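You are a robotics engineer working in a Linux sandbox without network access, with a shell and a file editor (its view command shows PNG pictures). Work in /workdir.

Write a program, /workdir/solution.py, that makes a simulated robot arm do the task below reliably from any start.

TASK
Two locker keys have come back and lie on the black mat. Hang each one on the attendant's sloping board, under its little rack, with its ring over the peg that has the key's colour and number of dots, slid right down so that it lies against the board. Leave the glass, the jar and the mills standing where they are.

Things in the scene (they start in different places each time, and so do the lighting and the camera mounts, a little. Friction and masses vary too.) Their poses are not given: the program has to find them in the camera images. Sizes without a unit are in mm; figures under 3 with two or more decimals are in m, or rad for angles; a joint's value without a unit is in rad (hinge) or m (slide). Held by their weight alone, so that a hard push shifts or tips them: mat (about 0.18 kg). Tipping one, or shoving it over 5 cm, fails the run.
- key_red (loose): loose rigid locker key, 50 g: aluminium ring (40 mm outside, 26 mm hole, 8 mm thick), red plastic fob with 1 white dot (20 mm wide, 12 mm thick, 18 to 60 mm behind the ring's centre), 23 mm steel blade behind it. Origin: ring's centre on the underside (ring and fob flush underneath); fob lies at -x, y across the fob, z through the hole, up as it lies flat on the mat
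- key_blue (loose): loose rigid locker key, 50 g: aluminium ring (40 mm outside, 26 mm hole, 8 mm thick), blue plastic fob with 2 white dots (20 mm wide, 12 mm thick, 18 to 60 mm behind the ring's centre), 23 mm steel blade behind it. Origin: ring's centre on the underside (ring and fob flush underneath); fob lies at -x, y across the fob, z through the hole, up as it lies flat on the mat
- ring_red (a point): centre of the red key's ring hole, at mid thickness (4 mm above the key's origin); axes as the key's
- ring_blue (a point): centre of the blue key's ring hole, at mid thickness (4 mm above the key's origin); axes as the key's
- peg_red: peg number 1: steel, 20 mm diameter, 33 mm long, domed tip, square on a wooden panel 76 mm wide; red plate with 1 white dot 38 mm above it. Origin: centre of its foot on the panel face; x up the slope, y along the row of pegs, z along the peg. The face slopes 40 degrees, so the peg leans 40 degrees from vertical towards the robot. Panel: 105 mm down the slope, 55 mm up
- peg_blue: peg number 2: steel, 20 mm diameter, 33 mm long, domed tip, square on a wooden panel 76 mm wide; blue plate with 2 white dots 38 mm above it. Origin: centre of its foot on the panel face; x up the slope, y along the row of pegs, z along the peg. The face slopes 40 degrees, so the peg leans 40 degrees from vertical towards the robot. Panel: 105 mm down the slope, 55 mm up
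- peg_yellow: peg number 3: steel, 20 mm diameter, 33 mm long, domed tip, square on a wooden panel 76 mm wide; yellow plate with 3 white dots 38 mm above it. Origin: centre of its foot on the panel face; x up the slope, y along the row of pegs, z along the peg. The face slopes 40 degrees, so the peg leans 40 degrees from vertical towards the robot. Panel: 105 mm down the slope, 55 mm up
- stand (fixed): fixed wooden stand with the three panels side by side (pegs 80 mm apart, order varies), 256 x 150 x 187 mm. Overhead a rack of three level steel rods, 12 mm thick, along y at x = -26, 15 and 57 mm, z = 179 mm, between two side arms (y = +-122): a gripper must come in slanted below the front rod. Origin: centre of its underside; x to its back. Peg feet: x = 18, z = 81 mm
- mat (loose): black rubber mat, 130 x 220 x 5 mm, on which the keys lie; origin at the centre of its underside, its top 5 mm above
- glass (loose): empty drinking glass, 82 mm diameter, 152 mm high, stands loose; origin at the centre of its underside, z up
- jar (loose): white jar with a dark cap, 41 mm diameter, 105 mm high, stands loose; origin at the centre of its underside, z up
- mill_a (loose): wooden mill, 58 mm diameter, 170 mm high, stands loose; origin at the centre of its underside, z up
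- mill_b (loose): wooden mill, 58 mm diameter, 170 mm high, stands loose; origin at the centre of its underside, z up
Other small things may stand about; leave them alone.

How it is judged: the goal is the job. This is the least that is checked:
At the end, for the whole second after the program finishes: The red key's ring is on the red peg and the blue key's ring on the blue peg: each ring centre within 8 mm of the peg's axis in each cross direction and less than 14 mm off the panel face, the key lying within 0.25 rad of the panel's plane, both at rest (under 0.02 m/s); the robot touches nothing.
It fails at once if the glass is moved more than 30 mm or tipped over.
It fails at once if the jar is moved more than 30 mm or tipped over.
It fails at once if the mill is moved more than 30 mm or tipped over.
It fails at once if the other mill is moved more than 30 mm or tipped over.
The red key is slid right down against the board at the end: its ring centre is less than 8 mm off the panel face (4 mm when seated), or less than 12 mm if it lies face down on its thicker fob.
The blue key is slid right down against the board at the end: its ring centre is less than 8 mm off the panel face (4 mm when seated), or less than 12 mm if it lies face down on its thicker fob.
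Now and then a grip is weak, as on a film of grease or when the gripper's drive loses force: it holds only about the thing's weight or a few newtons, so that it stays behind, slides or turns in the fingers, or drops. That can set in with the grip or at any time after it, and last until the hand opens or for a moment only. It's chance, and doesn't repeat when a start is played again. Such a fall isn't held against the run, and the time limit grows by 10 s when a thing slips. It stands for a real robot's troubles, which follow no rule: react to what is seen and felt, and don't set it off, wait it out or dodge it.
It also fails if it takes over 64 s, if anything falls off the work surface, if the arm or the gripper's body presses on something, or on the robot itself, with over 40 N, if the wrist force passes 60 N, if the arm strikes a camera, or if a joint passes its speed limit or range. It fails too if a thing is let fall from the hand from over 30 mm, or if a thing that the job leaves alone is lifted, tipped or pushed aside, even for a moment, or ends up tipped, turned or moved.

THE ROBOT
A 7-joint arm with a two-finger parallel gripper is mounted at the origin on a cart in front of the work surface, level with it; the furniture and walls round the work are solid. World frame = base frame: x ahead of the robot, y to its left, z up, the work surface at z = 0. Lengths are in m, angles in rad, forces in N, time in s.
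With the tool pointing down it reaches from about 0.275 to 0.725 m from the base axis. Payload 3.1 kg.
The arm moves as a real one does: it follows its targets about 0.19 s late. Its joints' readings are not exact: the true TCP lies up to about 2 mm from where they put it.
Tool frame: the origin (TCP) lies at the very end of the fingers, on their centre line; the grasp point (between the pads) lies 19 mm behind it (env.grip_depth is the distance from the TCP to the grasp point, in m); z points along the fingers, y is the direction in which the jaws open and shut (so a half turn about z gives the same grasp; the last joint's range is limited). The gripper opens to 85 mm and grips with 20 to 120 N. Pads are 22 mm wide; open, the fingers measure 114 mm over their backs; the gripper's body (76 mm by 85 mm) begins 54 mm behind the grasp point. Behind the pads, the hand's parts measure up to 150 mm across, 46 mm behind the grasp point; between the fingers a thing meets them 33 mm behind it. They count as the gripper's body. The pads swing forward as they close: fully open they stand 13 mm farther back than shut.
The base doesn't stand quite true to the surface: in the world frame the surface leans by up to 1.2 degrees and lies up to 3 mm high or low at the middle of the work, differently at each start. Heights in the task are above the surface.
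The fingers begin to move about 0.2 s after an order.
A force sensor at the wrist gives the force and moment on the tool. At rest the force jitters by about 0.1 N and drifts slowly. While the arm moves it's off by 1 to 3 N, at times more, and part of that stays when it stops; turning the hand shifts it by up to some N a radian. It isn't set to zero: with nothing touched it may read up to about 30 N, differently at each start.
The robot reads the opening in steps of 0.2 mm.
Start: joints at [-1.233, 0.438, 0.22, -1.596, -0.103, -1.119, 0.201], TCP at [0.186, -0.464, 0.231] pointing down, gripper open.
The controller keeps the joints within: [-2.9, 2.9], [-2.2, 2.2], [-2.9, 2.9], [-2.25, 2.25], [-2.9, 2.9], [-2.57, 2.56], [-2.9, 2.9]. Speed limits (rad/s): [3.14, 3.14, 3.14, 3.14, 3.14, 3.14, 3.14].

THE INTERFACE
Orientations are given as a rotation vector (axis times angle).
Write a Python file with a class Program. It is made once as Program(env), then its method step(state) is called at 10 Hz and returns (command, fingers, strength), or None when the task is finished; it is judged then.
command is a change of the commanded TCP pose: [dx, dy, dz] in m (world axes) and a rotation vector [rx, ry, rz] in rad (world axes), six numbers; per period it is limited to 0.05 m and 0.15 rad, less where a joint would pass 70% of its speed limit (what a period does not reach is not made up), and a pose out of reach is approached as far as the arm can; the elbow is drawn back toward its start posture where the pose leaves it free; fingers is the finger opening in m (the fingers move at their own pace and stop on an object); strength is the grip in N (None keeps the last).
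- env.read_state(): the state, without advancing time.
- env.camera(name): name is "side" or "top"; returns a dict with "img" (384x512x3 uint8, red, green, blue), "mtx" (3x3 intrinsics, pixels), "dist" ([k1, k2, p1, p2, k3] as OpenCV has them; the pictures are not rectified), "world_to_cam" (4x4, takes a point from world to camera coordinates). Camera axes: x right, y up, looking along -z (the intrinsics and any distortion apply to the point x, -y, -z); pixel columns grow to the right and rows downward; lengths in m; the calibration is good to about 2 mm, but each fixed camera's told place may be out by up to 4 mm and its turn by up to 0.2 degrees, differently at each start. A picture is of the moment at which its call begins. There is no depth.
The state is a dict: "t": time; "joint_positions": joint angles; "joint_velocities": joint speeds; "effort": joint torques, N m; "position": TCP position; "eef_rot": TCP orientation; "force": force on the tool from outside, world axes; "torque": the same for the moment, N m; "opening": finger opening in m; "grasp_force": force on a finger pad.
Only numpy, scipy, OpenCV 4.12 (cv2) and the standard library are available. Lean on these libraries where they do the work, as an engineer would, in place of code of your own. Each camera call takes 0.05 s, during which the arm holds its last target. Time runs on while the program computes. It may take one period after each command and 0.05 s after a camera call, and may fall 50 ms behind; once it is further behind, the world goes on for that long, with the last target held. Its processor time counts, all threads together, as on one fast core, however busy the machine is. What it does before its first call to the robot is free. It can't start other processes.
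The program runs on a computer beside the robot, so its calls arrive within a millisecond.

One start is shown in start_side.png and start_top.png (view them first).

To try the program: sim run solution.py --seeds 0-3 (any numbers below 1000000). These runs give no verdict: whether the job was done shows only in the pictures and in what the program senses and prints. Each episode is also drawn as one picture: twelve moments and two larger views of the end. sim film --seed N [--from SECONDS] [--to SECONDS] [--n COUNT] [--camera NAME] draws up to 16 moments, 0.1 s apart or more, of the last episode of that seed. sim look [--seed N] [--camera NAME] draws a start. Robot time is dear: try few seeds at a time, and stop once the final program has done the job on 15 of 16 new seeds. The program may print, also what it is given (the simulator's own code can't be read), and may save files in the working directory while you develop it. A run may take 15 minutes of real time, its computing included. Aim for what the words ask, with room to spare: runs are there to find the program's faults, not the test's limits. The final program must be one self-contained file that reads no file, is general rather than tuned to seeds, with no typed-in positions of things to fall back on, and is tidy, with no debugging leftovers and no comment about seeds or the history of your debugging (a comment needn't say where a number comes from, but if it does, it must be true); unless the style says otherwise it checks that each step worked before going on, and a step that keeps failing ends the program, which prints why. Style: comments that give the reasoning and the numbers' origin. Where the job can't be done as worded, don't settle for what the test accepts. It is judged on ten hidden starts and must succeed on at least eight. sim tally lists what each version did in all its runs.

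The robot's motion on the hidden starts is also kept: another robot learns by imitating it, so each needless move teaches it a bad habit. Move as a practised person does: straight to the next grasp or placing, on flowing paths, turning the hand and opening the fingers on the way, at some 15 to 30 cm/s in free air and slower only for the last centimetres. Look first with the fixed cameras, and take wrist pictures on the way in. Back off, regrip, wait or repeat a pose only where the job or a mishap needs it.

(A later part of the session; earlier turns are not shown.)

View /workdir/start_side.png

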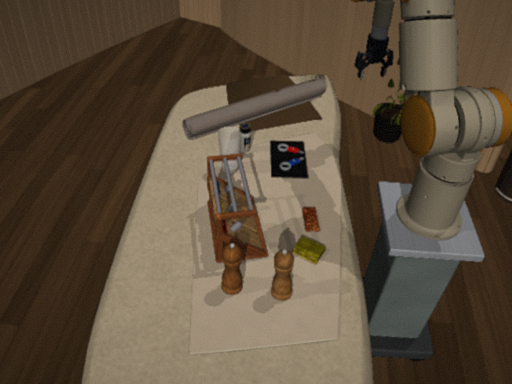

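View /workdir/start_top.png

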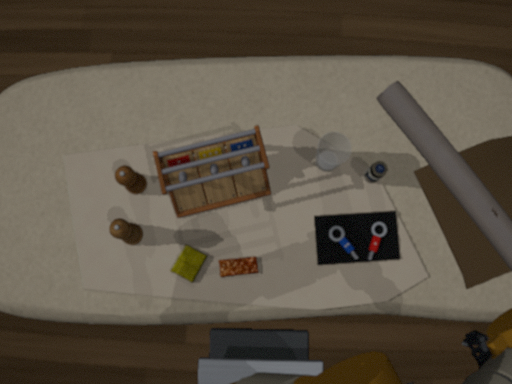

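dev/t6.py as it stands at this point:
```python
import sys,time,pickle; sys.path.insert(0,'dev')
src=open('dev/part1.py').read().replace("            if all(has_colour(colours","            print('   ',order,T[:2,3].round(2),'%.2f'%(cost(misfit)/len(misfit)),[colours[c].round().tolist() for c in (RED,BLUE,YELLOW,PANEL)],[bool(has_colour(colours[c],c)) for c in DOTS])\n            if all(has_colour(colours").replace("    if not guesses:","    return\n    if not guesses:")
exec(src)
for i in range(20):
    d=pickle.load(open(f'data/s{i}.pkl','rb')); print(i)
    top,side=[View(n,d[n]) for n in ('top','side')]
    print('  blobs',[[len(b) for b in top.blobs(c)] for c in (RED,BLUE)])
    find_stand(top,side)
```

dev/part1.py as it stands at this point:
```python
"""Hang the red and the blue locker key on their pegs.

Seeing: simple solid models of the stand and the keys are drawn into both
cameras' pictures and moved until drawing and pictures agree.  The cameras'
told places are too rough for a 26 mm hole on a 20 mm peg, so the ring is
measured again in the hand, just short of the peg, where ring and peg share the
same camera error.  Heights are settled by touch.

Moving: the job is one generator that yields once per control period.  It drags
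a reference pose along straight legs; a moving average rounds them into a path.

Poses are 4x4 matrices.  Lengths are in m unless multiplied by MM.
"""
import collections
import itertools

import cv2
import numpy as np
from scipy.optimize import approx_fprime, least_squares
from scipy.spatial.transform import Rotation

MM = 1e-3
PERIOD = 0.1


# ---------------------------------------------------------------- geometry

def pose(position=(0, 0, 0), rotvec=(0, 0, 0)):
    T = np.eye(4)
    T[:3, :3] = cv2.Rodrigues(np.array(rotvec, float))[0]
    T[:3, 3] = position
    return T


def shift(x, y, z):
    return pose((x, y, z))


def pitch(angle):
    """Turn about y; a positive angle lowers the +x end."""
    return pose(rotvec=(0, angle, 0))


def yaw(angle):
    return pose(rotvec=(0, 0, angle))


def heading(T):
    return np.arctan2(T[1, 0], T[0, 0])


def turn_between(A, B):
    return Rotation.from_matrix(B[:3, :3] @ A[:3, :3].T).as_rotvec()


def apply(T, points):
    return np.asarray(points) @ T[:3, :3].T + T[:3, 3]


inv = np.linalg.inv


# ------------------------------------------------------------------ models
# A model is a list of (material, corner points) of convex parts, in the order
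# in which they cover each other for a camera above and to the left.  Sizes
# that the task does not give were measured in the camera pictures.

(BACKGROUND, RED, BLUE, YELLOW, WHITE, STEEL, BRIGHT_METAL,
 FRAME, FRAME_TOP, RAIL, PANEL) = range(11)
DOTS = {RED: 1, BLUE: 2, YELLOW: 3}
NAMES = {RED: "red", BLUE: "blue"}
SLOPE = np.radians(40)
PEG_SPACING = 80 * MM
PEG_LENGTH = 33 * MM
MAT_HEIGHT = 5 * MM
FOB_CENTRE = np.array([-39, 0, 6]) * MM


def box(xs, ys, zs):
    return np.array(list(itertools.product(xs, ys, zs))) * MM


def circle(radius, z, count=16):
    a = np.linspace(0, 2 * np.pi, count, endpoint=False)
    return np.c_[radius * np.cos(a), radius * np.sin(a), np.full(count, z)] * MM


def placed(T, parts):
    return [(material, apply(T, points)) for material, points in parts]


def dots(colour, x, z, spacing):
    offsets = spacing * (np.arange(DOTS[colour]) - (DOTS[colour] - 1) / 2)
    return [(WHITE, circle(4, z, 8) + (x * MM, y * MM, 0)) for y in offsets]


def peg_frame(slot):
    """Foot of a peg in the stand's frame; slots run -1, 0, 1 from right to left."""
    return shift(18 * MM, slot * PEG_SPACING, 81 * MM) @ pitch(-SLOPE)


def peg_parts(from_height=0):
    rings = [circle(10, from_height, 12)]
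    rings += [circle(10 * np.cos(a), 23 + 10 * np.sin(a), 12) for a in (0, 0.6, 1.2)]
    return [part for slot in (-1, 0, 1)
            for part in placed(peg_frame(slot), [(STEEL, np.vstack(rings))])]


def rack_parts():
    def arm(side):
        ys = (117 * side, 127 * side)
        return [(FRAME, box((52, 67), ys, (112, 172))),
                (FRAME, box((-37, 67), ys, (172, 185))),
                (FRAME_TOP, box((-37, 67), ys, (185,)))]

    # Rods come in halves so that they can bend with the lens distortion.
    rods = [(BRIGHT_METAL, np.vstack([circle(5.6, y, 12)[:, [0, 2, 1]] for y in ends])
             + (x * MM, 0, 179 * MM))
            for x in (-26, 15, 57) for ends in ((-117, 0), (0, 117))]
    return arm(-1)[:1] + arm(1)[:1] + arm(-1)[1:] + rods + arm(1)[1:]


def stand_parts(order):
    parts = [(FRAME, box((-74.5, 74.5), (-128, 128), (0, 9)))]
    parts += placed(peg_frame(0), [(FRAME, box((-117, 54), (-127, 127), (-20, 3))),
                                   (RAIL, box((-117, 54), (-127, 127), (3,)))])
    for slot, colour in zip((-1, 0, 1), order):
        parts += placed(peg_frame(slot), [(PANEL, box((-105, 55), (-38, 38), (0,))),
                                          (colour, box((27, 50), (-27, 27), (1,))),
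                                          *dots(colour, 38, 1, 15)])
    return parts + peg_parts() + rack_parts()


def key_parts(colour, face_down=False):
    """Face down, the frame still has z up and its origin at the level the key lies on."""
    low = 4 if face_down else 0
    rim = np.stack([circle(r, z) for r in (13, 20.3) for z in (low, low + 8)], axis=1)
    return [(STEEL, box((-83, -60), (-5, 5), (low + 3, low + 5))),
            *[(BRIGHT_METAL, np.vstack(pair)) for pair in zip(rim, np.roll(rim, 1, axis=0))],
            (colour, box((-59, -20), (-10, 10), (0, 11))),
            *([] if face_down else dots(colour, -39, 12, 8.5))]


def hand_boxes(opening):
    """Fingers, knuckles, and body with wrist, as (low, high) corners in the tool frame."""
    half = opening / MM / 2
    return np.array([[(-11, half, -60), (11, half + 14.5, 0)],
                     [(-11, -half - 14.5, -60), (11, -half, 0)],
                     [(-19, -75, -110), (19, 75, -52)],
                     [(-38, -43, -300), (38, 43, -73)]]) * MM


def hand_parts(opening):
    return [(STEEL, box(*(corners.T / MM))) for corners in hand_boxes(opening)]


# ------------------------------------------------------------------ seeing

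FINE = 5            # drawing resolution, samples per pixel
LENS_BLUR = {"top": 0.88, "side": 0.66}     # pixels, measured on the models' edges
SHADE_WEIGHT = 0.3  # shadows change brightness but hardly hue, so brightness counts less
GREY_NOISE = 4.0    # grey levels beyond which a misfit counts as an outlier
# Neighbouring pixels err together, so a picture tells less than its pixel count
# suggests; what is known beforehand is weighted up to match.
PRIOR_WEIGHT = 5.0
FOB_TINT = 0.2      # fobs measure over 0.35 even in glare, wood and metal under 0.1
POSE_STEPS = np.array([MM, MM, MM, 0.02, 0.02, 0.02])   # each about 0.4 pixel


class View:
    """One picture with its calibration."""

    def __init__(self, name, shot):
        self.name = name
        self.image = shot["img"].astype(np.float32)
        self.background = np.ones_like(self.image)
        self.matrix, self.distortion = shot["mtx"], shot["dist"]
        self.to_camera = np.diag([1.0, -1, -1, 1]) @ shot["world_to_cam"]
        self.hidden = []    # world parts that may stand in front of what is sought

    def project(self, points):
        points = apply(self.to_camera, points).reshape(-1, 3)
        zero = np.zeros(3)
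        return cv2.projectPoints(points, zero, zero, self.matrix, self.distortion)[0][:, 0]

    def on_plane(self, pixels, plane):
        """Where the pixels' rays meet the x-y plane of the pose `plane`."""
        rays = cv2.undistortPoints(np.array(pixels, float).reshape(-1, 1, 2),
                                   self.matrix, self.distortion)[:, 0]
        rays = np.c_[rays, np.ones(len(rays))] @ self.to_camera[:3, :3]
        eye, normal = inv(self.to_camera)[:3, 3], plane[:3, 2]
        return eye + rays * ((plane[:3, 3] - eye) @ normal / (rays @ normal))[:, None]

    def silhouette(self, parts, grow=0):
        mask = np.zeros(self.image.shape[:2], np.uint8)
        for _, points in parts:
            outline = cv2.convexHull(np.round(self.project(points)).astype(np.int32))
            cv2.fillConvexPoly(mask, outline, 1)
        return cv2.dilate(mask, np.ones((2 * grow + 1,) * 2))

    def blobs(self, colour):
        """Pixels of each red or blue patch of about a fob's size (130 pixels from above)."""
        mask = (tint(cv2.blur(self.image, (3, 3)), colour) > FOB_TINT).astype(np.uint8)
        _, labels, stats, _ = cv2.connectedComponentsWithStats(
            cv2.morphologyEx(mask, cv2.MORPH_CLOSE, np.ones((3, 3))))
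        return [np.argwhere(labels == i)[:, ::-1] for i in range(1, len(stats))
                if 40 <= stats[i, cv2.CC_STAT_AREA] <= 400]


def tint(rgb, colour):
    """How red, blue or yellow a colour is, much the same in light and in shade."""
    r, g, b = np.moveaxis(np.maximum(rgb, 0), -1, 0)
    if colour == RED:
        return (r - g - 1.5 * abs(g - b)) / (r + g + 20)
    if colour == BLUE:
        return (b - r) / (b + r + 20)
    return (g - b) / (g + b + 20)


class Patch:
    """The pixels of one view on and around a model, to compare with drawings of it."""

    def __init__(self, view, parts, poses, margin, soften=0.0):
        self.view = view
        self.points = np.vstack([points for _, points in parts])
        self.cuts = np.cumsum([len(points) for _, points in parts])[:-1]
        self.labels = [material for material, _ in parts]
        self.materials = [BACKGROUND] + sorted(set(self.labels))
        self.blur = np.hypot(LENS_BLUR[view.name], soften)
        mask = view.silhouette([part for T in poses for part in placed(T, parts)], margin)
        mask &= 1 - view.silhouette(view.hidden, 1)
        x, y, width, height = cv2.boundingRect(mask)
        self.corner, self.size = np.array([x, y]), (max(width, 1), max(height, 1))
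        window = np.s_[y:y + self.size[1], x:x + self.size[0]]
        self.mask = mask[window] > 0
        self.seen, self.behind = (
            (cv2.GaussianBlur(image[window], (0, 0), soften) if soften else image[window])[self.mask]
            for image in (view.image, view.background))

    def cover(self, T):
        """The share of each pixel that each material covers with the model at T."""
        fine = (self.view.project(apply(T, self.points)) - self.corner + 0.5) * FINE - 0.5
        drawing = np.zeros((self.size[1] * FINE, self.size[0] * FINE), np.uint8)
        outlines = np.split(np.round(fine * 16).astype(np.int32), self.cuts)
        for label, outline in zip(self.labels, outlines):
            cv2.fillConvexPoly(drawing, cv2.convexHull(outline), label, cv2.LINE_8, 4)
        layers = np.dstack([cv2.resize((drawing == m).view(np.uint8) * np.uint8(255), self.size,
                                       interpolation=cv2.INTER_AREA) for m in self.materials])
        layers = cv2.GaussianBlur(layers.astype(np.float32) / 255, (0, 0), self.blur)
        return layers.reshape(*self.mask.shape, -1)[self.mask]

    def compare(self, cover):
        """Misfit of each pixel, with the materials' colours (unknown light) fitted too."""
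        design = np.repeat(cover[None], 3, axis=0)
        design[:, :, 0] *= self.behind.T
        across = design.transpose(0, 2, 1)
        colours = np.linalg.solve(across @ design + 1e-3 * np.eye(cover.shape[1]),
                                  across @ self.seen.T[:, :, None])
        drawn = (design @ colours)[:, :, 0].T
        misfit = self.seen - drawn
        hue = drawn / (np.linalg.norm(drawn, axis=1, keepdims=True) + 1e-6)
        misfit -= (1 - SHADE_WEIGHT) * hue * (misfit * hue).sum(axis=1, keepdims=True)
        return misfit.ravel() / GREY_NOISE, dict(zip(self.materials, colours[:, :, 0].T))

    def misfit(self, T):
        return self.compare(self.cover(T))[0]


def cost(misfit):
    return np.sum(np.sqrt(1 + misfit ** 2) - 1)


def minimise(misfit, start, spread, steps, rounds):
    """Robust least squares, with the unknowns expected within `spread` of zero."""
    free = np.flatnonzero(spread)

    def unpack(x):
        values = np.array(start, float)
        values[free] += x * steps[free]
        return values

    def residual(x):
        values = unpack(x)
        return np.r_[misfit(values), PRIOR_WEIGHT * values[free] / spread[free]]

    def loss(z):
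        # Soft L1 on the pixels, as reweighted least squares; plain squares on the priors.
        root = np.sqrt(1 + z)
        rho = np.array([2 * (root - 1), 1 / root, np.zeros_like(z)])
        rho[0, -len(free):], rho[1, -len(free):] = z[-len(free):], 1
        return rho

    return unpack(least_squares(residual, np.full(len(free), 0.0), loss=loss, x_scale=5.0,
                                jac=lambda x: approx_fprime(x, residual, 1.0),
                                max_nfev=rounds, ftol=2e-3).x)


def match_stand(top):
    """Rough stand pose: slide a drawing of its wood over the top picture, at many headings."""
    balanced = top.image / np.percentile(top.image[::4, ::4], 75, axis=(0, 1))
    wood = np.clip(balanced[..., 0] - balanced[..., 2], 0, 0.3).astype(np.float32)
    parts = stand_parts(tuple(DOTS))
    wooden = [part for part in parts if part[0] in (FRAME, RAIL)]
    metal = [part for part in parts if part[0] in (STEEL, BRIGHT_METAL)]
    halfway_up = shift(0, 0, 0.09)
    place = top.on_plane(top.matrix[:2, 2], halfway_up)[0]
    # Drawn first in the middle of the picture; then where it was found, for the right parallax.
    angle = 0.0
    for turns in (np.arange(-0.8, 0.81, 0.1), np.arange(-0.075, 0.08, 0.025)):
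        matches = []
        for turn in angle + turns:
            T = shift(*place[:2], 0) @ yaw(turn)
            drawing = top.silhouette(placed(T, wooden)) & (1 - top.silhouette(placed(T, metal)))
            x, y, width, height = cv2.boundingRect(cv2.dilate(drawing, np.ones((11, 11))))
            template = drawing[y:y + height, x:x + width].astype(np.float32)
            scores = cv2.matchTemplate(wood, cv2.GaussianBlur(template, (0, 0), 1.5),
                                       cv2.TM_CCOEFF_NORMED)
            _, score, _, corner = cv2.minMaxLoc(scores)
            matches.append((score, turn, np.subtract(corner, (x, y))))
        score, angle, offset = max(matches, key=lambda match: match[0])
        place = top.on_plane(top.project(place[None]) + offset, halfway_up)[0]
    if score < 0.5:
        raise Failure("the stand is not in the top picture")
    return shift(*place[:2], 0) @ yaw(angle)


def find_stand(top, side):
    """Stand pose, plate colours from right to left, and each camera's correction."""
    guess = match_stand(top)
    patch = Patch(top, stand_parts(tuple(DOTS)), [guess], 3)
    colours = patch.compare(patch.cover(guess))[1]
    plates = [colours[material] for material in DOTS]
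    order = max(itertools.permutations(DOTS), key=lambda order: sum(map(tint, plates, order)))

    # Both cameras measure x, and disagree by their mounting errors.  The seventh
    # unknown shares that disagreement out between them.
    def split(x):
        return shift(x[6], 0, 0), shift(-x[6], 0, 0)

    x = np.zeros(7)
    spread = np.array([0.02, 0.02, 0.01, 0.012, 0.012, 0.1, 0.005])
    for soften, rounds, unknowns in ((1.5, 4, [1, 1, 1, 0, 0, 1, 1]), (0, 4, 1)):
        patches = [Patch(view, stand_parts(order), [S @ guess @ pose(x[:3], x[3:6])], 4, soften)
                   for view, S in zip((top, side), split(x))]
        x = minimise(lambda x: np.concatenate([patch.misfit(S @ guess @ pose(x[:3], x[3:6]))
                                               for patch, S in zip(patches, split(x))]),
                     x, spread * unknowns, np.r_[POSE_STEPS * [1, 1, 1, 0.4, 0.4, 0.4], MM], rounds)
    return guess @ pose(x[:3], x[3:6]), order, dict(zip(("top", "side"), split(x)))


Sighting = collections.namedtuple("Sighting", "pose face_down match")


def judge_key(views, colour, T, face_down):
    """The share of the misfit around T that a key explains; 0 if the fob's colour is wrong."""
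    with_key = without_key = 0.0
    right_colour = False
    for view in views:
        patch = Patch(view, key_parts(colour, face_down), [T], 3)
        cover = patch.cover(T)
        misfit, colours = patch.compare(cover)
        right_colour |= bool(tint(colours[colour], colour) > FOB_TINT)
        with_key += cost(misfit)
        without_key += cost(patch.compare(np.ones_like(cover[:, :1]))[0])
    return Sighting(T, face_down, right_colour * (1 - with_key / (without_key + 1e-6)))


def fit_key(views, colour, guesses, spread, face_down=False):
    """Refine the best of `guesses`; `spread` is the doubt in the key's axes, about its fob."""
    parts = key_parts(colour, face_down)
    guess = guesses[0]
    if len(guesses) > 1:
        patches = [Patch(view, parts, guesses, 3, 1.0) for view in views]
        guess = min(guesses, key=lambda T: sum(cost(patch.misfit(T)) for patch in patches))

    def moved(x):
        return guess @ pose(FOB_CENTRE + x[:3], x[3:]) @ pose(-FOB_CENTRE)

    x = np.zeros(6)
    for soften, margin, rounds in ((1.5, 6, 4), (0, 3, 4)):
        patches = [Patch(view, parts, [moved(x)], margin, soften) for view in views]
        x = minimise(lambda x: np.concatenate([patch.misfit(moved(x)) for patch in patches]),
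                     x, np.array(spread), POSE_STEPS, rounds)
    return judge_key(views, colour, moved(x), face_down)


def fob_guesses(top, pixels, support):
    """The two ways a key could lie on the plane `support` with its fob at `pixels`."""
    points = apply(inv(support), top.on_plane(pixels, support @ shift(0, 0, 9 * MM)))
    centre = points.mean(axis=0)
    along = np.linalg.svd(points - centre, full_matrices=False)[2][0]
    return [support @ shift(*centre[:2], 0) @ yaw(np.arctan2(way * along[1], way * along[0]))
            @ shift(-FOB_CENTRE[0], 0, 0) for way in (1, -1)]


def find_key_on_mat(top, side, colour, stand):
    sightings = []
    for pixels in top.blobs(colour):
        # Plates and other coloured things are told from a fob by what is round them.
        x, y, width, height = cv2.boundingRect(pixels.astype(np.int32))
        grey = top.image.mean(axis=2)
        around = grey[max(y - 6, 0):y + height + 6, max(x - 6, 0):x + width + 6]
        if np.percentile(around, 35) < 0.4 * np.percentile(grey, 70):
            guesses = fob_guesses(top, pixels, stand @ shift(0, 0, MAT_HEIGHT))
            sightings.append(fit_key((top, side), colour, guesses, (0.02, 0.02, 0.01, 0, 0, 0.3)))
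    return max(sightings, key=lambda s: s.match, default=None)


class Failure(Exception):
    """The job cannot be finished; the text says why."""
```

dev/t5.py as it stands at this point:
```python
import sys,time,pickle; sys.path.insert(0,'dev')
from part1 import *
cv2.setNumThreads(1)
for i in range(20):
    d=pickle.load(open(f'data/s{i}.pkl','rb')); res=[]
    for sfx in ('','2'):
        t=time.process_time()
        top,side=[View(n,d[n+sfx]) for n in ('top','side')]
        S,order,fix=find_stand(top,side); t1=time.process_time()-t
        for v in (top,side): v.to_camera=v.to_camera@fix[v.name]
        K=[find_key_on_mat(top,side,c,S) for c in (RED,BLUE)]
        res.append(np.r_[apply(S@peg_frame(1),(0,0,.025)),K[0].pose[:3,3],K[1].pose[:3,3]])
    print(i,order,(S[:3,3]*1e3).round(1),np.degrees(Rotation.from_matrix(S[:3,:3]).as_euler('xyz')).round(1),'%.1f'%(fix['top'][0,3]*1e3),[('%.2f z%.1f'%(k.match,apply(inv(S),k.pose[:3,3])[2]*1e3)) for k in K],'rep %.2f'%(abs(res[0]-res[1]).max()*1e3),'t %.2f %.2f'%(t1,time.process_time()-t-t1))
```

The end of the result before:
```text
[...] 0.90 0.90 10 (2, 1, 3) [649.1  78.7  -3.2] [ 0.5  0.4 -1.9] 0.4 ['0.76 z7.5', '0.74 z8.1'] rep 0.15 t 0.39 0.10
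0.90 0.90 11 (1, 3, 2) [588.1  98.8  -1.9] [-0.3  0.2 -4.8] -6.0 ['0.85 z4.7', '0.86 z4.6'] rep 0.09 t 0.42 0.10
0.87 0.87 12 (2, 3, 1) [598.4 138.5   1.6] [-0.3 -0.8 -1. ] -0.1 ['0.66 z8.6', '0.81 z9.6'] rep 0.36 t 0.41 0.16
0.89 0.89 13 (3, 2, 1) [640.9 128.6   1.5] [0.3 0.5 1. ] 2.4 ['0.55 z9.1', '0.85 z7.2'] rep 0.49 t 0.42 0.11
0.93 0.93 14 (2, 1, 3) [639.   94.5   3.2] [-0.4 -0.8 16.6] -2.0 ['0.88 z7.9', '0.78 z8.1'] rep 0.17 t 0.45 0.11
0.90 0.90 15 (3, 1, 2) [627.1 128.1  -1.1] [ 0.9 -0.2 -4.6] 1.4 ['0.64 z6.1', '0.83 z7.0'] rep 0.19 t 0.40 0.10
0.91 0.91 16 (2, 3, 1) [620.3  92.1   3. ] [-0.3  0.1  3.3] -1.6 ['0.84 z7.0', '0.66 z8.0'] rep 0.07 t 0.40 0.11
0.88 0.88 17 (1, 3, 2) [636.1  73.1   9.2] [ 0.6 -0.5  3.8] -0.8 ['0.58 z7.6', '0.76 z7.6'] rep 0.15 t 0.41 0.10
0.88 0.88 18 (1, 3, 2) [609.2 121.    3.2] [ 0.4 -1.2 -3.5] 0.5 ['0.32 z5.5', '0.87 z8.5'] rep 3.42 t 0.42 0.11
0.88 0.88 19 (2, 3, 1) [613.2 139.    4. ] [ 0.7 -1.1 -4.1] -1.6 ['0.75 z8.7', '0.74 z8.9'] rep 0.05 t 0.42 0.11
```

```bash
cd /workdir; python3 - <<'E'
s=open('dev/part1.py').read()
a=s.index('def find_key_on_mat')
s=s[:a]+'''def find_key_on_mat(top, side, colour, stand):
    sightings = []
    for pixels in top.blobs(colour):
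        # Plates and other coloured things are told from a fob by the black round it.
        if np.median(top.background[pixels[:, 1], pixels[:, 0]].max(axis=1)) < 0.45 * top.white():
            guesses = fob_guesses(top, pixels, stand @ shift(0, 0, MAT_HEIGHT))
            sightings.append(fit_key((top, side), colour, guesses, (0.02, 0.02, 0.01, 0, 0, 0.3)))
    return best_of(sightings)


def find_fallen_key(top, side, colour, stand):
    """A key anywhere: on table or mat, on the board, or propped between the two."""
    supports = (stand @ shift(0, 0, MAT_HEIGHT / 2), stand @ peg_frame(0),
                stand @ shift(-0.11, 0, 0) @ pitch(-SLOPE / 2))
    sightings = []
    for pixels in top.blobs(colour):
        if tint(top.background[pixels[:, 1], pixels[:, 0]].mean(axis=0), colour) > FOB_TINT / 2:
            continue    # this patch was there from the start
        x, y, _ = apply(inv(stand), top.on_plane(pixels.mean(axis=0), stand))[0]
        at_stand = x > -0.14 and abs(y) < 0.18
        for support, face_down in itertools.product(supports[:3 if at_stand else 1], (False, True)):
            tilt = 0.15 if at_stand else 0.03
            sightings.append(fit_key((top, side), colour, fob_guesses(top, pixels, support),
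                                     (0.02, 0.02, 0.01, tilt, tilt, 0.3), face_down))
    return best_of(sightings)


def best_of(sightings):
    return max((s for s in sightings if s.match > GOOD_MATCH), key=lambda s: s.match, default=None)


class Cameras:
    """The two fixed cameras, made to agree, and the scene as it looks without the keys."""

    def __init__(self, env):
        self.env = env
        views = [View(name, env.camera(name)) for name in LENS_BLUR]
        self.stand, self.order, self.corrections = find_stand(*views)
        for view in views:
            view.to_camera = view.to_camera @ self.corrections[view.name]
            # A grey opening wider than a fob wipes the bright keys off the black mat.
            view.background = cv2.morphologyEx(cv2.blur(view.image, (2, 2)), cv2.MORPH_OPEN,
                                               cv2.getStructuringElement(cv2.MORPH_ELLIPSE, (13, 13)))
        self.keys = {colour: find_key_on_mat(*views, colour, self.stand) for colour in NAMES}
        for colour, key in self.keys.items():
            if key is None:
                raise Failure(f"the {NAMES[colour]} key is not on the mat")
        keys = [part for colour, key in self.keys.items() for part in placed(key.pose, key_parts(colour))]
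        self.backgrounds = {view.name: np.where(view.silhouette(keys, 3)[..., None],
                                                view.background, view.image) for view in views}
        self.in_front = placed(self.stand, rack_parts() + peg_parts(from_height=10))

    def look(self):
        """Both views, each with the TCP pose at the moment it was taken."""
        views, hands = [], []
        for name in LENS_BLUR:
            state = self.env.read_state()
            view = View(name, self.env.camera(name))
            view.to_camera = view.to_camera @ self.corrections[name]
            view.background = self.backgrounds[name]
            hands.append(pose(state["position"], state["eef_rot"]))
            view.hidden = list(self.in_front)
            views.append(view)
        return views, hands, state["opening"]


# ------------------------------------------------------------------ moving

DOWN = pose(rotvec=(np.pi, 0, 0))   # tool frame of a hand that reaches down into a z-up frame
START = (0.186, -0.464, 0.231)      # the controller's first target; the arm starts some mm off it
WRIST = (0, 0, -0.36)               # wrist centre in the tool frame, from the arm's joint readings
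NEAREST_WRIST = 0.36    # with the wrist nearer the base axis than this, the elbow meets its limit
SMOOTHING = 4           # periods in the moving average: 0.4 s to reach full speed

FREE_SPEED = 0.26
NEAR_SPEED = 0.13
TURN_SPEED = 1.0        # rad/s
THREAD_SPEED = 0.035
TOUCH_SPEED = 0.012     # contact stiffens by 11 N/mm, and the arm stops about 2 mm late
TOUCH_FORCE = 4.0       # above the sensor's 1 to 3 N of error in motion

OPEN = 44 * MM          # 12 mm to each side of the fob, more than the cameras can be out
STRENGTH = 50
GRIP_AT = 39 * MM       # behind the ring's centre: the middle of the fob
PAD_SWING = 2.3 * MM    # the fingertips move this far forward from OPEN to the fob
TIP_GAP = 1.5 * MM      # closed fingertips above the key's underside, so that the key lands first
ATTEMPTS = 4            # per key; more would not fit in the time


def reachable(hand):
    return np.hypot(*apply(hand, WRIST)[:2]) >= NEAREST_WRIST


def stand_points():
    """Points on the stand's rack, pegs and board, 4 to 8 mm apart."""
    rods = box((-32, -26, 15, 57), np.arange(-120, 121, 8), (173, 179))
    arms = box(np.arange(-37, 68, 8), (-127, -117, 117, 127), (172, 185))
    board = apply(peg_frame(0), box(np.arange(-113, 56, 8), np.arange(-128, 129, 8), (0,)))
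    return np.vstack([rods, arms, board] + [points for _, points in peg_parts()])


class Program:
    def __init__(self, env):
        self.env = env
        self.job = self.hang_both_keys()
        self.state = self.command = self.reference = None
        self.recent = collections.deque(maxlen=SMOOTHING)
        self.fingers = OPEN
        self.grip = None    # pose of the held key in the tool frame

    def step(self, state):
        self.state = state
        if self.command is None:
            self.command = pose(START) @ yaw(heading(self.measured())) @ DOWN
            self.halt_at(self.command)
        try:
            next(self.job)
        except StopIteration:
            return None
        except Failure as failure:
            print(f"Giving up: {failure}.")
            return None
        self.recent.append(self.reference)
        recent = np.array(self.recent)
        last, self.command = self.command, pose(
            recent[:, :3, 3].mean(axis=0), Rotation.from_matrix(recent[:, :3, :3]).mean().as_rotvec())
        change = np.r_[self.command[:3, 3] - last[:3, 3], turn_between(last, self.command)]
        return change, self.fingers, STRENGTH

    # Elementary motions.  Their poses are in the robot's frame.

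    def measured(self):
        return pose(self.state["position"], self.state["eef_rot"])

    def halt_at(self, hand):
        self.reference = hand
        self.recent.extend([hand] * SMOOTHING)

    def wait(self, periods=1):
        for _ in range(periods):
            yield
            # The fob holds the pads 20 mm apart; even its 12 mm edge would keep them over 9.
            if self.grip is not None and self.state["opening"] < 9 * MM:
                self.grip = None
                raise Mishap("it slipped out of the fingers")

    def leg(self, goal, speed):
        start = self.reference
        travel, turn = goal[:3, 3] - start[:3, 3], turn_between(start, goal)
        duration = max(np.linalg.norm(travel) / speed, np.linalg.norm(turn) / TURN_SPEED)
        for share in np.linspace(0, 1, int(np.ceil(duration / PERIOD)) + 1)[1:]:
            hand = pose(rotvec=share * turn) @ start
            hand[:3, 3] = start[:3, 3] + share * travel
            yield hand

    def move(self, goal, speed):
        for self.reference in self.leg(goal, speed):
            yield from self.wait()

    def feel(self, legs, up, back_off, give=0.0):
        """Follow (goal, speed) legs until something pushes along `up`; return the TCP pose there.

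        `give` lets a sideways push steer the hand, in m per N and period.
        """
        at_rest = self.state["force"]
        aside = np.eye(4)
        legs = [*legs, None]
        for leg in legs:
            path = self.leg(inv(aside) @ aside @ leg[0], leg[1]) if leg else [self.reference] * (SMOOTHING + 2)
            for hand in path:
                self.reference = aside @ hand
                yield from self.wait()
                push = self.state["force"] - at_rest
                if push @ up > TOUCH_FORCE:
                    contact = self.measured()
                    self.halt_at(pose(up * back_off) @ contact)
                    return contact
        return None
E
open('dev/part1b.py','w').write(s)
E
echo
```

```text
  File "<stdin>", line 3
    s=s[:a]+'''def find_key_on_mat(top, side, colour, stand):
            ^
SyntaxError: unterminated triple-quoted string literal (detected at line 180)
bash: syntax error near unexpected token `'dev/part1b.py','w''
bash: `open('dev/part1b.py','w').write(s)'
```

```bash
cd /workdir; cat > dev/part2.py <<'EOF'
def find_key_on_mat(top, side, colour, stand):
    sightings = []
    black = 0.45 * np.percentile(top.image[::4, ::4], 75)
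    for pixels in top.blobs(colour):
        # Plates and other coloured things are told from a fob by the black round it.
        if np.median(top.background[pixels[:, 1], pixels[:, 0]].max(axis=1)) < black:
            guesses = fob_guesses(top, pixels, stand @ shift(0, 0, MAT_HEIGHT))
            sightings.append(fit_key((top, side), colour, guesses, (0.02, 0.02, 0.01, 0, 0, 0.3)))
    return best_of(sightings)


def find_fallen_key(top, side, colour, stand):
    """A key either way up: on table or mat, on the board, or propped between the two."""
    supports = (stand @ shift(0, 0, MAT_HEIGHT / 2), stand @ peg_frame(0),
                stand @ shift(-0.11, 0, 0) @ pitch(-SLOPE / 2))
    sightings = []
    for pixels in top.blobs(colour):
        if tint(top.background[pixels[:, 1], pixels[:, 0]].mean(axis=0), colour) > FOB_TINT / 2:
            continue    # this patch was there from the start
        x, y, _ = apply(inv(stand), top.on_plane(pixels.mean(axis=0), stand))[0]
        at_stand = x > -0.14 and abs(y) < 0.18
        tilt = 0.15 if at_stand else 0.03
        for support, face_down in itertools.product(supports[:3 if at_stand else 1], (False, True)):
            sightings.append(fit_key((top, side), colour, fob_guesses(top, pixels, support),
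                                     (0.02, 0.02, 0.01, tilt, tilt, 0.3), face_down))
    return best_of(sightings)


def best_of(sightings):
    return max((s for s in sightings if s.match > GOOD_MATCH), key=lambda s: s.match, default=None)


class Cameras:
    """The first look at the scene, and later looks that build on it."""

    def __init__(self, env):
        self.env = env
        views = [View(name, env.camera(name)) for name in LENS_BLUR]
        self.stand, self.order, self.corrections = find_stand(*views)
        for view in views:
            view.to_camera = view.to_camera @ self.corrections[view.name]
            # A grey opening wider than a fob wipes the bright keys off the black mat.
            view.background = cv2.morphologyEx(
                cv2.blur(view.image, (3, 3)), cv2.MORPH_OPEN,
                cv2.getStructuringElement(cv2.MORPH_ELLIPSE, (13, 13)))
        self.keys = {colour: find_key_on_mat(*views, colour, self.stand) for colour in NAMES}
        key_shapes = []
        for colour, key in self.keys.items():
            if key is None:
                raise Failure(f"the {NAMES[colour]} key is not on the mat")
            key_shapes += placed(key.pose, key_parts(colour))
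        for view in views:
            view.background = np.where(view.silhouette(key_shapes, 3)[..., None],
                                       view.background, view.image)
            view.block(placed(self.stand, rack_parts() + peg_parts(from_height=10)))
        self.first = views

    def peg(self, colour):
        return self.stand @ peg_frame(self.order.index(colour) - 1)

    def look(self, to_robot, in_hand=False):
        """New views that leave out the hand, in the cameras' frame or in the tool's.

        Each view is tied to the hand's pose at its own moment, so the arm may be moving.
        """
        views = []
        for first in self.first:
            state = self.env.read_state()
            view = copy.copy(first)
            view.image = self.env.camera(view.name)["img"].astype(np.float32)
            hand = inv(to_robot) @ pose(state["position"], state["eef_rot"])
            view.block(placed(hand, hand_parts(state["opening"])))
            if in_hand:
                view.to_camera = view.to_camera @ hand
            views.append(view)
        return views


# ------------------------------------------------------------------ moving

DOWN = pose(rotvec=(np.pi, 0, 0))   # tool frame of a hand that reaches down into a z-up frame
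START = (0.186, -0.464, 0.231)      # the controller's first target; the arm starts some mm off it
WRIST = (0, 0, -0.36)   # wrist centre in the tool frame, fitted to the arm's joint readings
NEAREST_WRIST = 0.36    # with the wrist nearer the base axis, the elbow may meet its limit
MOST_TWIST = 2.6        # rad from pointing away from the base: inside the last joint's range
SMOOTHING = 4           # periods in the moving average: 0.4 s to reach full speed

FREE_SPEED = 0.26
NEAR_SPEED = 0.13
THREAD_SPEED = 0.04
TOUCH_SPEED = 0.012     # contact was measured at 11 N/mm, and the arm stops about 2 mm late
TURN_SPEED = 1.0        # rad/s
TOUCH_FORCE = 4.0       # above the sensor's 1 to 3 N of error in motion

OPEN = 44 * MM          # 12 mm to each side of the fob, more than the cameras can be out
STRENGTH = 50           # firm enough that a touch on the ring is felt before the key turns
GRIP_AT = 39 * MM       # behind the ring's centre: the middle of the fob
PAD_SWING = 2.3 * MM    # the fingertips move this far forward in closing from OPEN to the fob
TIP_GAP = 1.5 * MM      # closed fingertips above the key's underside, so that the key lands first
ABOVE_KEY = 45 * MM     # leaves room for the rounded corner over a 12 mm key
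ATTEMPTS = 4            # per key; more would not fit in the time

# The ring's way in, in the peg's frame: up the slope and over the peg's tip.  At
# LOOK both cameras see the whole ring, in front of the front rod.
WAY_IN = shift(-62 * MM, 0, 52 * MM)
LOOK = shift(-35 * MM, 0, 45 * MM)
OVER_PEG = shift(0, 0, PEG_LENGTH + 9 * MM)


def reachable(hand):
    return np.hypot(*apply(hand, WRIST)[:2]) >= NEAREST_WRIST


def twist(T):
    """How far the x axis of T is turned from pointing away from the base."""
    return np.angle(complex(*T[:2, 0]) / complex(*T[:2, 3]))


def straight(start, goal, speed):
    """Poses one period apart along a straight leg, turning on the way."""
    travel, turn = goal[:3, 3] - start[:3, 3], turn_between(start, goal)

    def partway(share):
        T = pose(rotvec=share * turn) @ start
        T[:3, 3] = start[:3, 3] + share * travel
        return T

    if np.linalg.norm(turn) > 2 and abs(twist(partway(0.5))) > np.pi / 2:
        turn *= 1 - 2 * np.pi / np.linalg.norm(turn)    # the short way meets the last joint's stop
    duration = max(np.linalg.norm(travel) / speed, np.linalg.norm(turn) / TURN_SPEED)
    return [partway(share) for share in np.linspace(0, 1, int(np.ceil(duration / PERIOD)) + 1)[1:]]


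def stand_points():
    """Points on the stand's rack, board and pegs, at most 8 mm apart on the open faces."""
    rods = box((-32, -26, 15, 57), np.arange(-120, 121, 8), (173, 179))
    arms = box(np.arange(-37, 68, 8), (-127, -117, 117, 127), (172, 185))
    board = apply(peg_frame(0), box(np.arange(-113, 56, 8), np.arange(-128, 129, 8), (0,)))
    return np.vstack([rods, arms, board] + [points for _, points in peg_parts()])


class Program:
    def __init__(self, env):
        self.env = env
        self.job = self.hang_both_keys()
        self.state = self.command = self.reference = self.cameras = None
        self.recent = collections.deque(maxlen=SMOOTHING)
        self.fingers = OPEN
        self.obstacles = stand_points()
        self.to_robot = np.eye(4)       # shift from where the cameras put things to where the arm does
        self.height_doubt = 11 * MM     # of that shift, until the mat has been touched
        self.held = None                # Sighting of the key in the hand, in the tool frame

    def step(self, state):
        self.state = state
        if self.command is None:
            self.command = pose(START) @ yaw(heading(self.measured())) @ DOWN
            self.halt_at(self.command)
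        try:
            next(self.job)
        except StopIteration:
            return None
        except Failure as failure:
            print(f"Giving up: {failure}.")
            return None
        self.recent.append(self.reference)
        recent = np.array(self.recent)
        turn = Rotation.from_matrix(recent[:, :3, :3]).mean().as_rotvec()
        last, self.command = self.command, pose(recent[:, :3, 3].mean(axis=0), turn)
        change = np.r_[self.command[:3, 3] - last[:3, 3], turn_between(last, self.command)]
        return change, self.fingers, STRENGTH

    # ---- the job

    def hang_both_keys(self):
        self.cameras = Cameras(self.env)
        # The table lies within 3 mm of z = 0, which is surer than the cameras' heights.
        self.to_robot[2, 3] = -0.75 * self.cameras.stand[2, 3]
        # Left peg first: a hung key then never lies behind the next ring in the side view.
        for colour in reversed(self.cameras.order):
            if colour in NAMES:
                yield from self.hang_key(colour)
        yield from self.wait(SMOOTHING)

    def hang_key(self, colour):
        key = self.cameras.keys[colour]
        for attempt in range(1, ATTEMPTS + 1):
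            try:
                yield from self.pick(colour, key)
                yield from self.bring_to_peg(colour)
                yield from self.thread(colour)
                yield from self.let_go(colour)
                return
            except Mishap as mishap:
                print(f"{NAMES[colour]} key, attempt {attempt}: {mishap}")
            if self.held:
                with contextlib.suppress(Mishap):
                    yield from self.put_back(colour)
            key = yield from self.search(colour)
            if self.hangs(colour, key):
                return
        raise Failure(f"the {NAMES[colour]} key is not on its peg after {ATTEMPTS} attempts")

    def pick(self, colour, key):
        lying = self.to_robot @ key.pose
        # The closing fingers square up a key that the last joint cannot quite follow.
        fob = lying @ shift(-GRIP_AT, 0, 0)
        fob = fob @ yaw(np.clip(twist(fob), -MOST_TWIST, MOST_TWIST) - twist(fob))

        def hand(frame, height, lean):
            return frame @ shift(0, 0, height) @ pitch(lean) @ DOWN

        # Square to the key, the hand comes in along the peg, well under the front rod.  If
        # the stand is too near the base for that, the hand leans a little towards the ring.
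        over_peg = self.peg(colour) @ OVER_PEG @ shift(-GRIP_AT, 0, 0)
        best = next((a for a in np.arange(0, 0.16, 0.01) if reachable(hand(over_peg, 0, a))), 0.16)
        leans = sorted(best + np.arange(-0.8, 0.81, 0.05), key=lambda a: abs(a - best))
        lean = next((a for a in leans if self.possible(hand(fob, 15 * MM, a))
                     and self.possible(hand(fob, ABOVE_KEY, a))), None)
        if lean is None:
            raise Failure(f"the {NAMES[colour]} key lies where the hand cannot get at it")

        # Feel for the surface with the fingertips, since only 12 mm of fob stand above it.
        up = lying[:3, 2]
        touching = 11 * MM * abs(np.sin(lean)) - PAD_SWING    # a leaning 22 mm pad lands on a corner
        self.fingers = OPEN
        yield from self.travel(hand(fob, ABOVE_KEY, lean))
        yield from self.move(hand(fob, touching + self.height_doubt, lean), NEAR_SPEED)
        contact = yield from self.feel([(hand(fob, touching - self.height_doubt, lean), TOUCH_SPEED)],
                                       up, back_off=PAD_SWING + TIP_GAP + 1 * MM)
        yield from self.wait()
        self.fingers = 0
        yield from self.fingers_at_rest()
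        if not 16 * MM < self.state["opening"] < 24 * MM:
            yield from self.release()
            raise Mishap("the fingers did not close on the fob")
        if contact is not None and key is self.cameras.keys[colour]:
            self.to_robot[2, 3] += contact[2, 3] - hand(fob, touching, lean)[2, 3]
            self.height_doubt = 6 * MM
        in_hand = inv(hand(np.eye(4), touching + PAD_SWING + TIP_GAP, lean)) @ shift(GRIP_AT, 0, 0)
        self.held = key._replace(pose=in_hand)
        yield from self.move(pose(up * ABOVE_KEY) @ self.reference, NEAR_SPEED)

    def bring_to_peg(self, colour):
        """Carry the key to just short of its peg and measure how it sits in the fingers."""
        yield from self.travel(self.holding_at(self.peg(colour) @ WAY_IN))
        yield from self.move(self.holding_at(self.peg(colour) @ LOOK), NEAR_SPEED)
        yield from self.wait(SMOOTHING)
        self.measure_grip(colour)
        # The fingers centre the key, so what seems to be off centre is the cameras' error.
        off_centre = self.held.pose[1, 3]
        self.to_robot[:3, 3] -= off_centre * self.measured()[:3, 1]
        self.held = self.held._replace(pose=shift(0, -off_centre, 0) @ self.held.pose)

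    def thread(self, colour):
        """Pass the ring over the peg and slide it down until the key meets the board."""
        peg, grip = self.peg(colour), self.held.pose
        # Tilted by up to 0.2 rad, the 8 mm thick ring still has 2 mm of play on each side.
        tilts = sorted(np.arange(-0.12, 0.21, 0.02), key=abs)

        def hand(height, tilt):
            return peg @ shift(0, 0, height) @ pitch(tilt) @ inv(grip)

        over = OVER_PEG[2, 3]
        tilt = next((a for a in tilts if self.possible(hand(over, a)) and self.possible(hand(15 * MM, a))),
                    None)
        if tilt is None:
            raise Mishap("it sits too crooked in the fingers to go under the rack")
        landing = -self.lowest_point(colour, inv(peg) @ hand(0, tilt))
        yield from self.move(hand(over, tilt), NEAR_SPEED / 1.5)
        contact = yield from self.feel(
            [(hand(landing + 5 * MM, tilt), THREAD_SPEED), (hand(landing - 6 * MM, tilt), TOUCH_SPEED)],
            peg[:3, 2], back_off=0.5 * MM, give=0.1 * MM)
        try:
            if contact is None or (inv(peg) @ contact @ grip)[2, 3] > landing + 6 * MM:
                raise Mishap("it did not meet the board where it should")
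            self.measure_grip(colour)
            ring = (inv(peg) @ contact @ self.held.pose)[:3, 3]
            if np.hypot(*ring[:2]) > 6 * MM or ring[2] > 14 * MM:
                raise Mishap("the ring is not round the peg")
        except Mishap:
            yield from self.move(hand(over + 5 * MM, tilt), THREAD_SPEED)
            yield from self.move(self.holding_at(peg @ WAY_IN) if self.held else hand(over, tilt), NEAR_SPEED)
            raise

    def let_go(self, colour):
        peg = self.peg(colour)
        way_out = self.holding_at(peg @ LOOK)
        face_down = self.held.face_down
        yield from self.release()
        yield from self.move(pose(peg[:3, 2] * 25 * MM) @ self.reference, NEAR_SPEED)
        yield from self.move(way_out, NEAR_SPEED)
        yield from self.wait(2)
        guesses = [self.cameras.peg(colour) @ shift(-2 * MM, 0, 0) @ yaw(a) for a in (0, -0.2, 0.2)]
        key = fit_key(self.cameras.look(self.to_robot), colour, guesses,
                      (0.004, 0.004, 0.004, 0, 0, 0.2), face_down)
        if not self.hangs(colour, key):
            raise Mishap("it is not seen hanging against the board")

    # ---- after a mishap

    def put_back(self, colour):
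        """Lay the key where it came from, the one spot known to be free, to take it afresh."""
        spot = self.to_robot @ self.cameras.keys[colour].pose @ shift(-GRIP_AT, 0, 0)
        # Level the key as far as the arm's reach and the things behind the mat allow.
        forward = self.held.pose[:3, 0]
        lean = np.clip(-np.arctan2(forward[2], forward[0]), -0.45, 0.15)
        landing = -self.lowest_point(colour, pitch(lean) @ DOWN)

        def hand(height):
            return spot @ shift(0, 0, landing + height) @ pitch(lean) @ DOWN

        yield from self.travel(hand(ABOVE_KEY))
        yield from self.move(hand(12 * MM), NEAR_SPEED)
        yield from self.feel([(hand(-landing), 1.5 * TOUCH_SPEED)], spot[:3, 2], back_off=0.5 * MM)
        yield from self.release()

    def search(self, colour):
        """Draw the arm aside, out of both cameras' way, and find the key again."""
        self.fingers = OPEN
        bearing = np.arctan2(self.reference[1, 3], self.reference[0, 3])
        yield from self.move(self.reference @ shift(0, 0, -30 * MM), NEAR_SPEED)
        for aside in (0.45, 0.9):
            watch = yaw(bearing - aside) @ shift(0.39, 0, 0.14) @ yaw(aside / 2) @ DOWN
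            yield from self.travel(watch)
            yield from self.wait(SMOOTHING + 3)
            # If a joint limit swallowed part of a command, count on from where the arm is.
            if np.linalg.norm(self.measured()[:3, 3] - self.command[:3, 3]) > 6 * MM:
                self.command = self.measured()
                self.halt_at(self.command)
            key = find_fallen_key(*self.cameras.look(self.to_robot), colour, self.cameras.stand)
            if key:
                return key
        raise Failure(f"the {NAMES[colour]} key is nowhere to be seen")

    # ---- what is known about key and hand

    def peg(self, colour):
        return self.to_robot @ self.cameras.peg(colour)

    def hangs(self, colour, key):
        """Seated, the ring lies on the board, within 3 mm of the peg's axis."""
        T = inv(self.cameras.peg(colour)) @ key.pose
        return (key.match > GOOD_MATCH and np.hypot(*T[:2, 3]) < 6 * MM
                and abs(T[2, 3]) < 4 * MM and T[2, 2] > np.cos(0.2))

    def measure_grip(self, colour):
        views = self.cameras.look(self.to_robot, in_hand=True)
        grip, face_down, _ = self.held
        key = fit_key(views, colour, [grip], (0.005, 0.005, 0.005, 0, 0.1, 0), face_down)
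        if key.match < SURE_MATCH:
            # Between flat pads a key can only slide along them and turn about the jaws' axis.
            guesses = [pitch(turn) @ shift(slide, across, 0) @ grip for turn in np.arange(-1.5, 1.6, 0.2)
                       for slide in (-8 * MM, 0, 8 * MM) for across in (-4 * MM, 4 * MM)]
            key = best_of([key, fit_key(views, colour, guesses, (0.01, 0.005, 0.01, 0, 0.3, 0), face_down)])
        if key is None:
            raise Mishap("it is not seen in the fingers")
        self.held = key

    def holding_at(self, key_pose):
        """The hand's pose for the held key, stood up about the ring as far as reach demands."""
        hands = [key_pose @ pitch(tilt) @ inv(self.held.pose) for tilt in np.arange(0, 0.5, 0.02)]
        return next(filter(reachable, hands), hands[-1])

    def lowest_point(self, colour, hand):
        """Height of the lowest point of fingertips and held key."""
        key = [points for _, points in placed(self.held.pose, key_parts(colour, self.held.face_down))]
        return apply(hand, np.vstack([box((-11, 11), (0,), (0,)), *key]))[:, 2].min()

    def clearance(self, hand):
        """Distance from the stand to the open hand."""
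        points = apply(inv(hand) @ self.to_robot @ self.cameras.stand, self.obstacles)
        low, high = hand_boxes(OPEN).transpose(1, 0, 2)[:, :, None]
        return np.linalg.norm(np.maximum(np.maximum(low - points, points - high), 0), axis=2).min()

    def possible(self, hand):
        return reachable(hand) and self.clearance(hand) > 5 * MM

    # ---- elementary motions, in the robot's frame

    def measured(self):
        return pose(self.state["position"], self.state["eef_rot"])

    def halt_at(self, hand):
        self.reference = hand
        self.recent.extend([hand] * SMOOTHING)

    def wait(self, periods=1):
        for _ in range(periods):
            yield
            # Even the fob's narrow side, 12 mm, would keep the pads further apart than this.
            if self.held and self.state["opening"] < 9 * MM:
                self.held = None
                raise Mishap("it slipped out of the fingers")

    def fingers_at_rest(self):
        yield from self.wait(4)     # they start 0.2 s late and need about 0.2 s
        for _ in range(10):
            before = self.state["opening"]
            yield from self.wait()
            if abs(self.state["opening"] - before) < 0.5 * MM:
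                return

    def release(self):
        self.held = None
        self.fingers = OPEN
        for _ in range(10):
            yield from self.wait()
            if self.state["opening"] > 24 * MM:
                return
        raise Failure("the fingers do not open")

    def move(self, goal, speed):
        for self.reference in straight(self.reference, goal, speed):
            yield from self.wait()

    def travel(self, goal):
        """Cross free air, bowing out in front of the stand if the straight way is tight."""
        start = self.reference
        path = straight(start, goal, FREE_SPEED)
        room = min(0.025, 0.9 * self.clearance(start), 0.9 * self.clearance(goal))
        outwards = self.cameras.stand[:3, :3] @ (-0.8, 0, 0.6)
        arch = np.sin(np.linspace(0, np.pi, len(path) + 1)[1:])
        for bow in np.arange(0, 0.09, 0.02):
            bowed = [pose(outwards * bow * share) @ hand for share, hand in zip(arch, path)]
            if all(self.clearance(hand) >= room for hand in bowed):
                break
        for self.reference in bowed:
            yield from self.wait()

    def feel(self, legs, up, back_off, give=0.0):
        """Follow (goal, speed) legs until something pushes along `up`.

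        Returns the TCP pose at that moment, or None.  Holding still would let the
        force build up, so the hand is drawn back at once.  A sideways push steers
        the hand by `give` per newton and period.
        """
        path = [self.reference]
        for goal, speed in legs:
            path += straight(path[-1], goal, speed)
        untouched, aside = self.state["force"], np.zeros(3)
        for hand in path[1:] + path[-1:] * SMOOTHING:
            self.reference = pose(aside) @ hand
            yield from self.wait()
            push = self.state["force"] - untouched
            if push @ up > TOUCH_FORCE:
                contact = self.measured()
                self.halt_at(pose(contact[:3, 3] + up * back_off - hand[:3, 3]) @ hand)
                return contact
            sideways = push - (push @ up) * up
            if np.linalg.norm(sideways) > TOUCH_FORCE / 2:
                aside += give * sideways
        return None
EOF
python3 - <<'EOF'
s=open('dev/part1.py').read()
s=s[:s.index('def find_key_on_mat')]
s=s.replace("import collections\n","import collections\nimport contextlib\nimport copy\n")
s=s.replace('''PERIOD = 0.1
''','''PERIOD = 0.1


class Mishap(Exception):
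    """A step went wrong, and the key can be tried again."""


class Failure(Exception):
    """The job cannot be finished; the text says why."""
''')
s=s.replace("        self.hidden = []    # world parts that may stand in front of what is sought\n","        self.blocked = np.zeros(self.image.shape[:2], np.uint8)\n")
s=s.replace('''    def blobs(self''','''    def block(self, parts):
        """Leave out the pixels of things that may stand in front of what is sought."""
        self.blocked = self.blocked | self.silhouette(parts, 1)

    def blobs(self''')
s=s.replace("mask &= 1 - view.silhouette(view.hidden, 1)","mask &= 1 - view.blocked")
s=s.replace("POSE_STEPS =","GOOD_MATCH = 0.2\nSURE_MATCH = 0.4\nPOSE_STEPS =",1)
open('solution.py','w').write(s+open('dev/part2.py').read())
EOF
cat > dev/wrap.py <<'EOF'
# development wrapper: the solution plus logging
import pickle, time, os, json
exec(open('/workdir/solution.py').read())
_P=Program; _fit=fit_key
CFG=json.load(open('/workdir/dev/cfg.json')) if os.path.exists('/workdir/dev/cfg.json') else {}
class Env:
    def __init__(s,env,f): s.e=env; s.f=f
    def read_state(s): s.st=s.e.read_state(); return s.st
    def camera(s,n):
        c=s.e.camera(n); pickle.dump(('pic',n,getattr(s,'st',None),c),s.f); s.f.flush(); return c
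def fmt(T): return '%s %s'%((T[:3,3]*1e3).round(1),Rotation.from_matrix(T[:3,:3]).as_euler('xyz').round(2))
np.set_printoptions(suppress=True,linewidth=200)
class Program(_P):
    def __init__(s,env):
        s.f=open('/workdir/data/run.pkl','wb'); super().__init__(Env(env,s.f)); s.tag=''; s.dropped=False
    def step(s,st):
        out=super().step(st)
        g=s.job; names=[]
        while g is not None and getattr(g,'gi_frame',None): names.append(g.gi_frame.f_code.co_name); g=g.gi_yieldfrom
        s.tag='/'.join(names[2:4])
        if out is not None and 'drop' in CFG and not s.dropped and s.tag==CFG['drop'][0]:
            s.cnt=getattr(s,'cnt',0)+1
            if s.cnt>=CFG['drop'][1]: s.dropped=True; s.dropn=3
        if out is not None and getattr(s,'dropn',0)>0: s.dropn-=1; out=(out[0],.03,out[2])
        pickle.dump(('st',s.tag,st,s.command,s.fingers),s.f); s.f.flush()
        return out
    def measure_grip(s,c):
        t=time.process_time(); g=s.held.pose
        super().measure_grip(c)
        print('%.1f grip %s m=%.2f cpu %.2f | ring in peg %s'%(s.state['t'],fmt(inv(g)@s.held.pose),s.held.match,time.process_time()-t,fmt(inv(s.peg(c))@s.measured()@s.held.pose)))
    def hangs(s,c,k):
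        print('%.1f hangs %s m=%.2f fd %d'%(s.state['t'],fmt(inv(s.cameras.peg(c))@k.pose),k.match,k.face_down)); return super().hangs(c,k)
    def feel(s,legs,up,**k):
        c=yield from super().feel(legs,up,**k)
        print('%.1f feel left %s shift %s'%(s.state['t'],None if c is None else round(1e3*(c[:3,3]-legs[-1][0][:3,3])@up,1),(s.to_robot[:3,3]*1e3).round(1)))
        return c
EOF
cat > dev/go.sh <<'EOF'
#!/bin/bash
for i in "$@"; do sim run dev/wrap.py --seeds $i | grep -v '^1 run\|printed:'; cp data/run.pkl data/run$i.pkl; done
EOF
chmod +x dev/go.sh
cat > dev/t5.py <<'EOF'
import sys,time,pickle; sys.path.insert(0,'.')
from solution import *
cv2.setNumThreads(1); np.set_printoptions(suppress=True)
class Env:
    def __init__(s,d,x): s.d=d; s.x=x
    def camera(s,n): return s.d[n+s.x]
for i in range(20):
    d=pickle.load(open(f'data/s{i}.pkl','rb')); res=[]
    for sfx in ('','2'):
        t=time.process_time()
        C=Cameras(Env(d,sfx)); S=C.stand; K=list(C.keys.values())
        res.append(np.r_[apply(S@peg_frame(1),(0,0,.025)),K[0].pose[:3,3],K[1].pose[:3,3]])
    print(i,C.order,(S[:3,3]*1e3).round(1),[('%.2f z%.1f'%(k.match,apply(inv(S),k.pose[:3,3])[2]*1e3)) for k in K],'rep %.2f'%(abs(res[0]-res[1]).max()*1e3),'t %.2f'%(time.process_time()-t))
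EOF
OMP_NUM_THREADS=1 python3 dev/t5.py
```

```text
0 (3, 1, 2) [626.6  81.6  -3.7] ['0.90 z4.1', '0.90 z5.0'] rep 0.03 t 0.56
1 (2, 3, 1) [613.5 140.8   4.4] ['0.90 z9.6', '0.79 z8.4'] rep 0.38 t 0.63
2 (2, 1, 3) [604.6  84.7  -7. ] ['0.90 z2.9', '0.88 z1.6'] rep 0.09 t 0.53
3 (1, 2, 3) [586.7  75.5   0.2] ['0.85 z7.6', '0.82 z6.7'] rep 0.20 t 0.51
4 (2, 3, 1) [645.  101.3  -0.4] ['0.88 z8.4', '0.87 z8.1'] rep 0.11 t 0.52
5 (3, 1, 2) [637.1 123.8   0.5] ['0.85 z7.0', '0.86 z9.1'] rep 0.08 t 0.51
6 (2, 1, 3) [619.8  86.6  -0.1] ['0.90 z5.2', '0.87 z5.1'] rep 0.10 t 0.50
7 (1, 2, 3) [625.8 131.9   3. ] ['0.87 z8.4', '0.87 z8.4'] rep 0.25 t 0.53
8 (2, 1, 3) [602.  138.    6.3] ['0.89 z10.1', '0.87 z10.8'] rep 0.16 t 0.48
9 (3, 2, 1) [645.   85.2  -9.6] ['0.84 z3.3', '0.87 z5.0'] rep 0.15 t 0.55
10 (2, 1, 3) [649.1  78.7  -3.2] ['0.86 z8.1', '0.91 z7.7'] rep 0.42 t 0.51
11 (1, 3, 2) [588.1  98.8  -1.9] ['0.89 z4.9', '0.89 z4.5'] rep 0.19 t 0.55
12 (2, 3, 1) [598.4 138.5   1.6] ['0.83 z9.1', '0.85 z10.2'] rep 0.18 t 0.55
13 (3, 2, 1) [640.9 128.6   1.5] ['0.81 z6.3', '0.90 z7.6'] rep 0.19 t 0.56
14 (2, 1, 3) [639.   94.5   3.2] ['0.88 z7.9', '0.88 z8.8'] rep 0.18 t 0.59
15 (3, 1, 2) [627.1 128.1  -1.1] ['0.84 z6.0', '0.88 z7.2'] rep 0.17 t 0.52
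16 (2, 3, 1) [620.3  92.1   3. ] ['0.90 z7.6', '0.87 z8.0'] rep 0.18 t 0.50
17 (1, 3, 2) [636.1  73.1   9.2] ['0.81 z6.8', '0.89 z7.8'] rep 1.43 t 0.52
18 (1, 3, 2) [609.2 121.    3.2] ['0.82 z7.6', '0.89 z8.8'] rep 0.33 t 0.54
19 (2, 3, 1) [613.2 139.    4. ] ['0.90 z9.5', '0.88 z9.2'] rep 0.33 t 0.52
```

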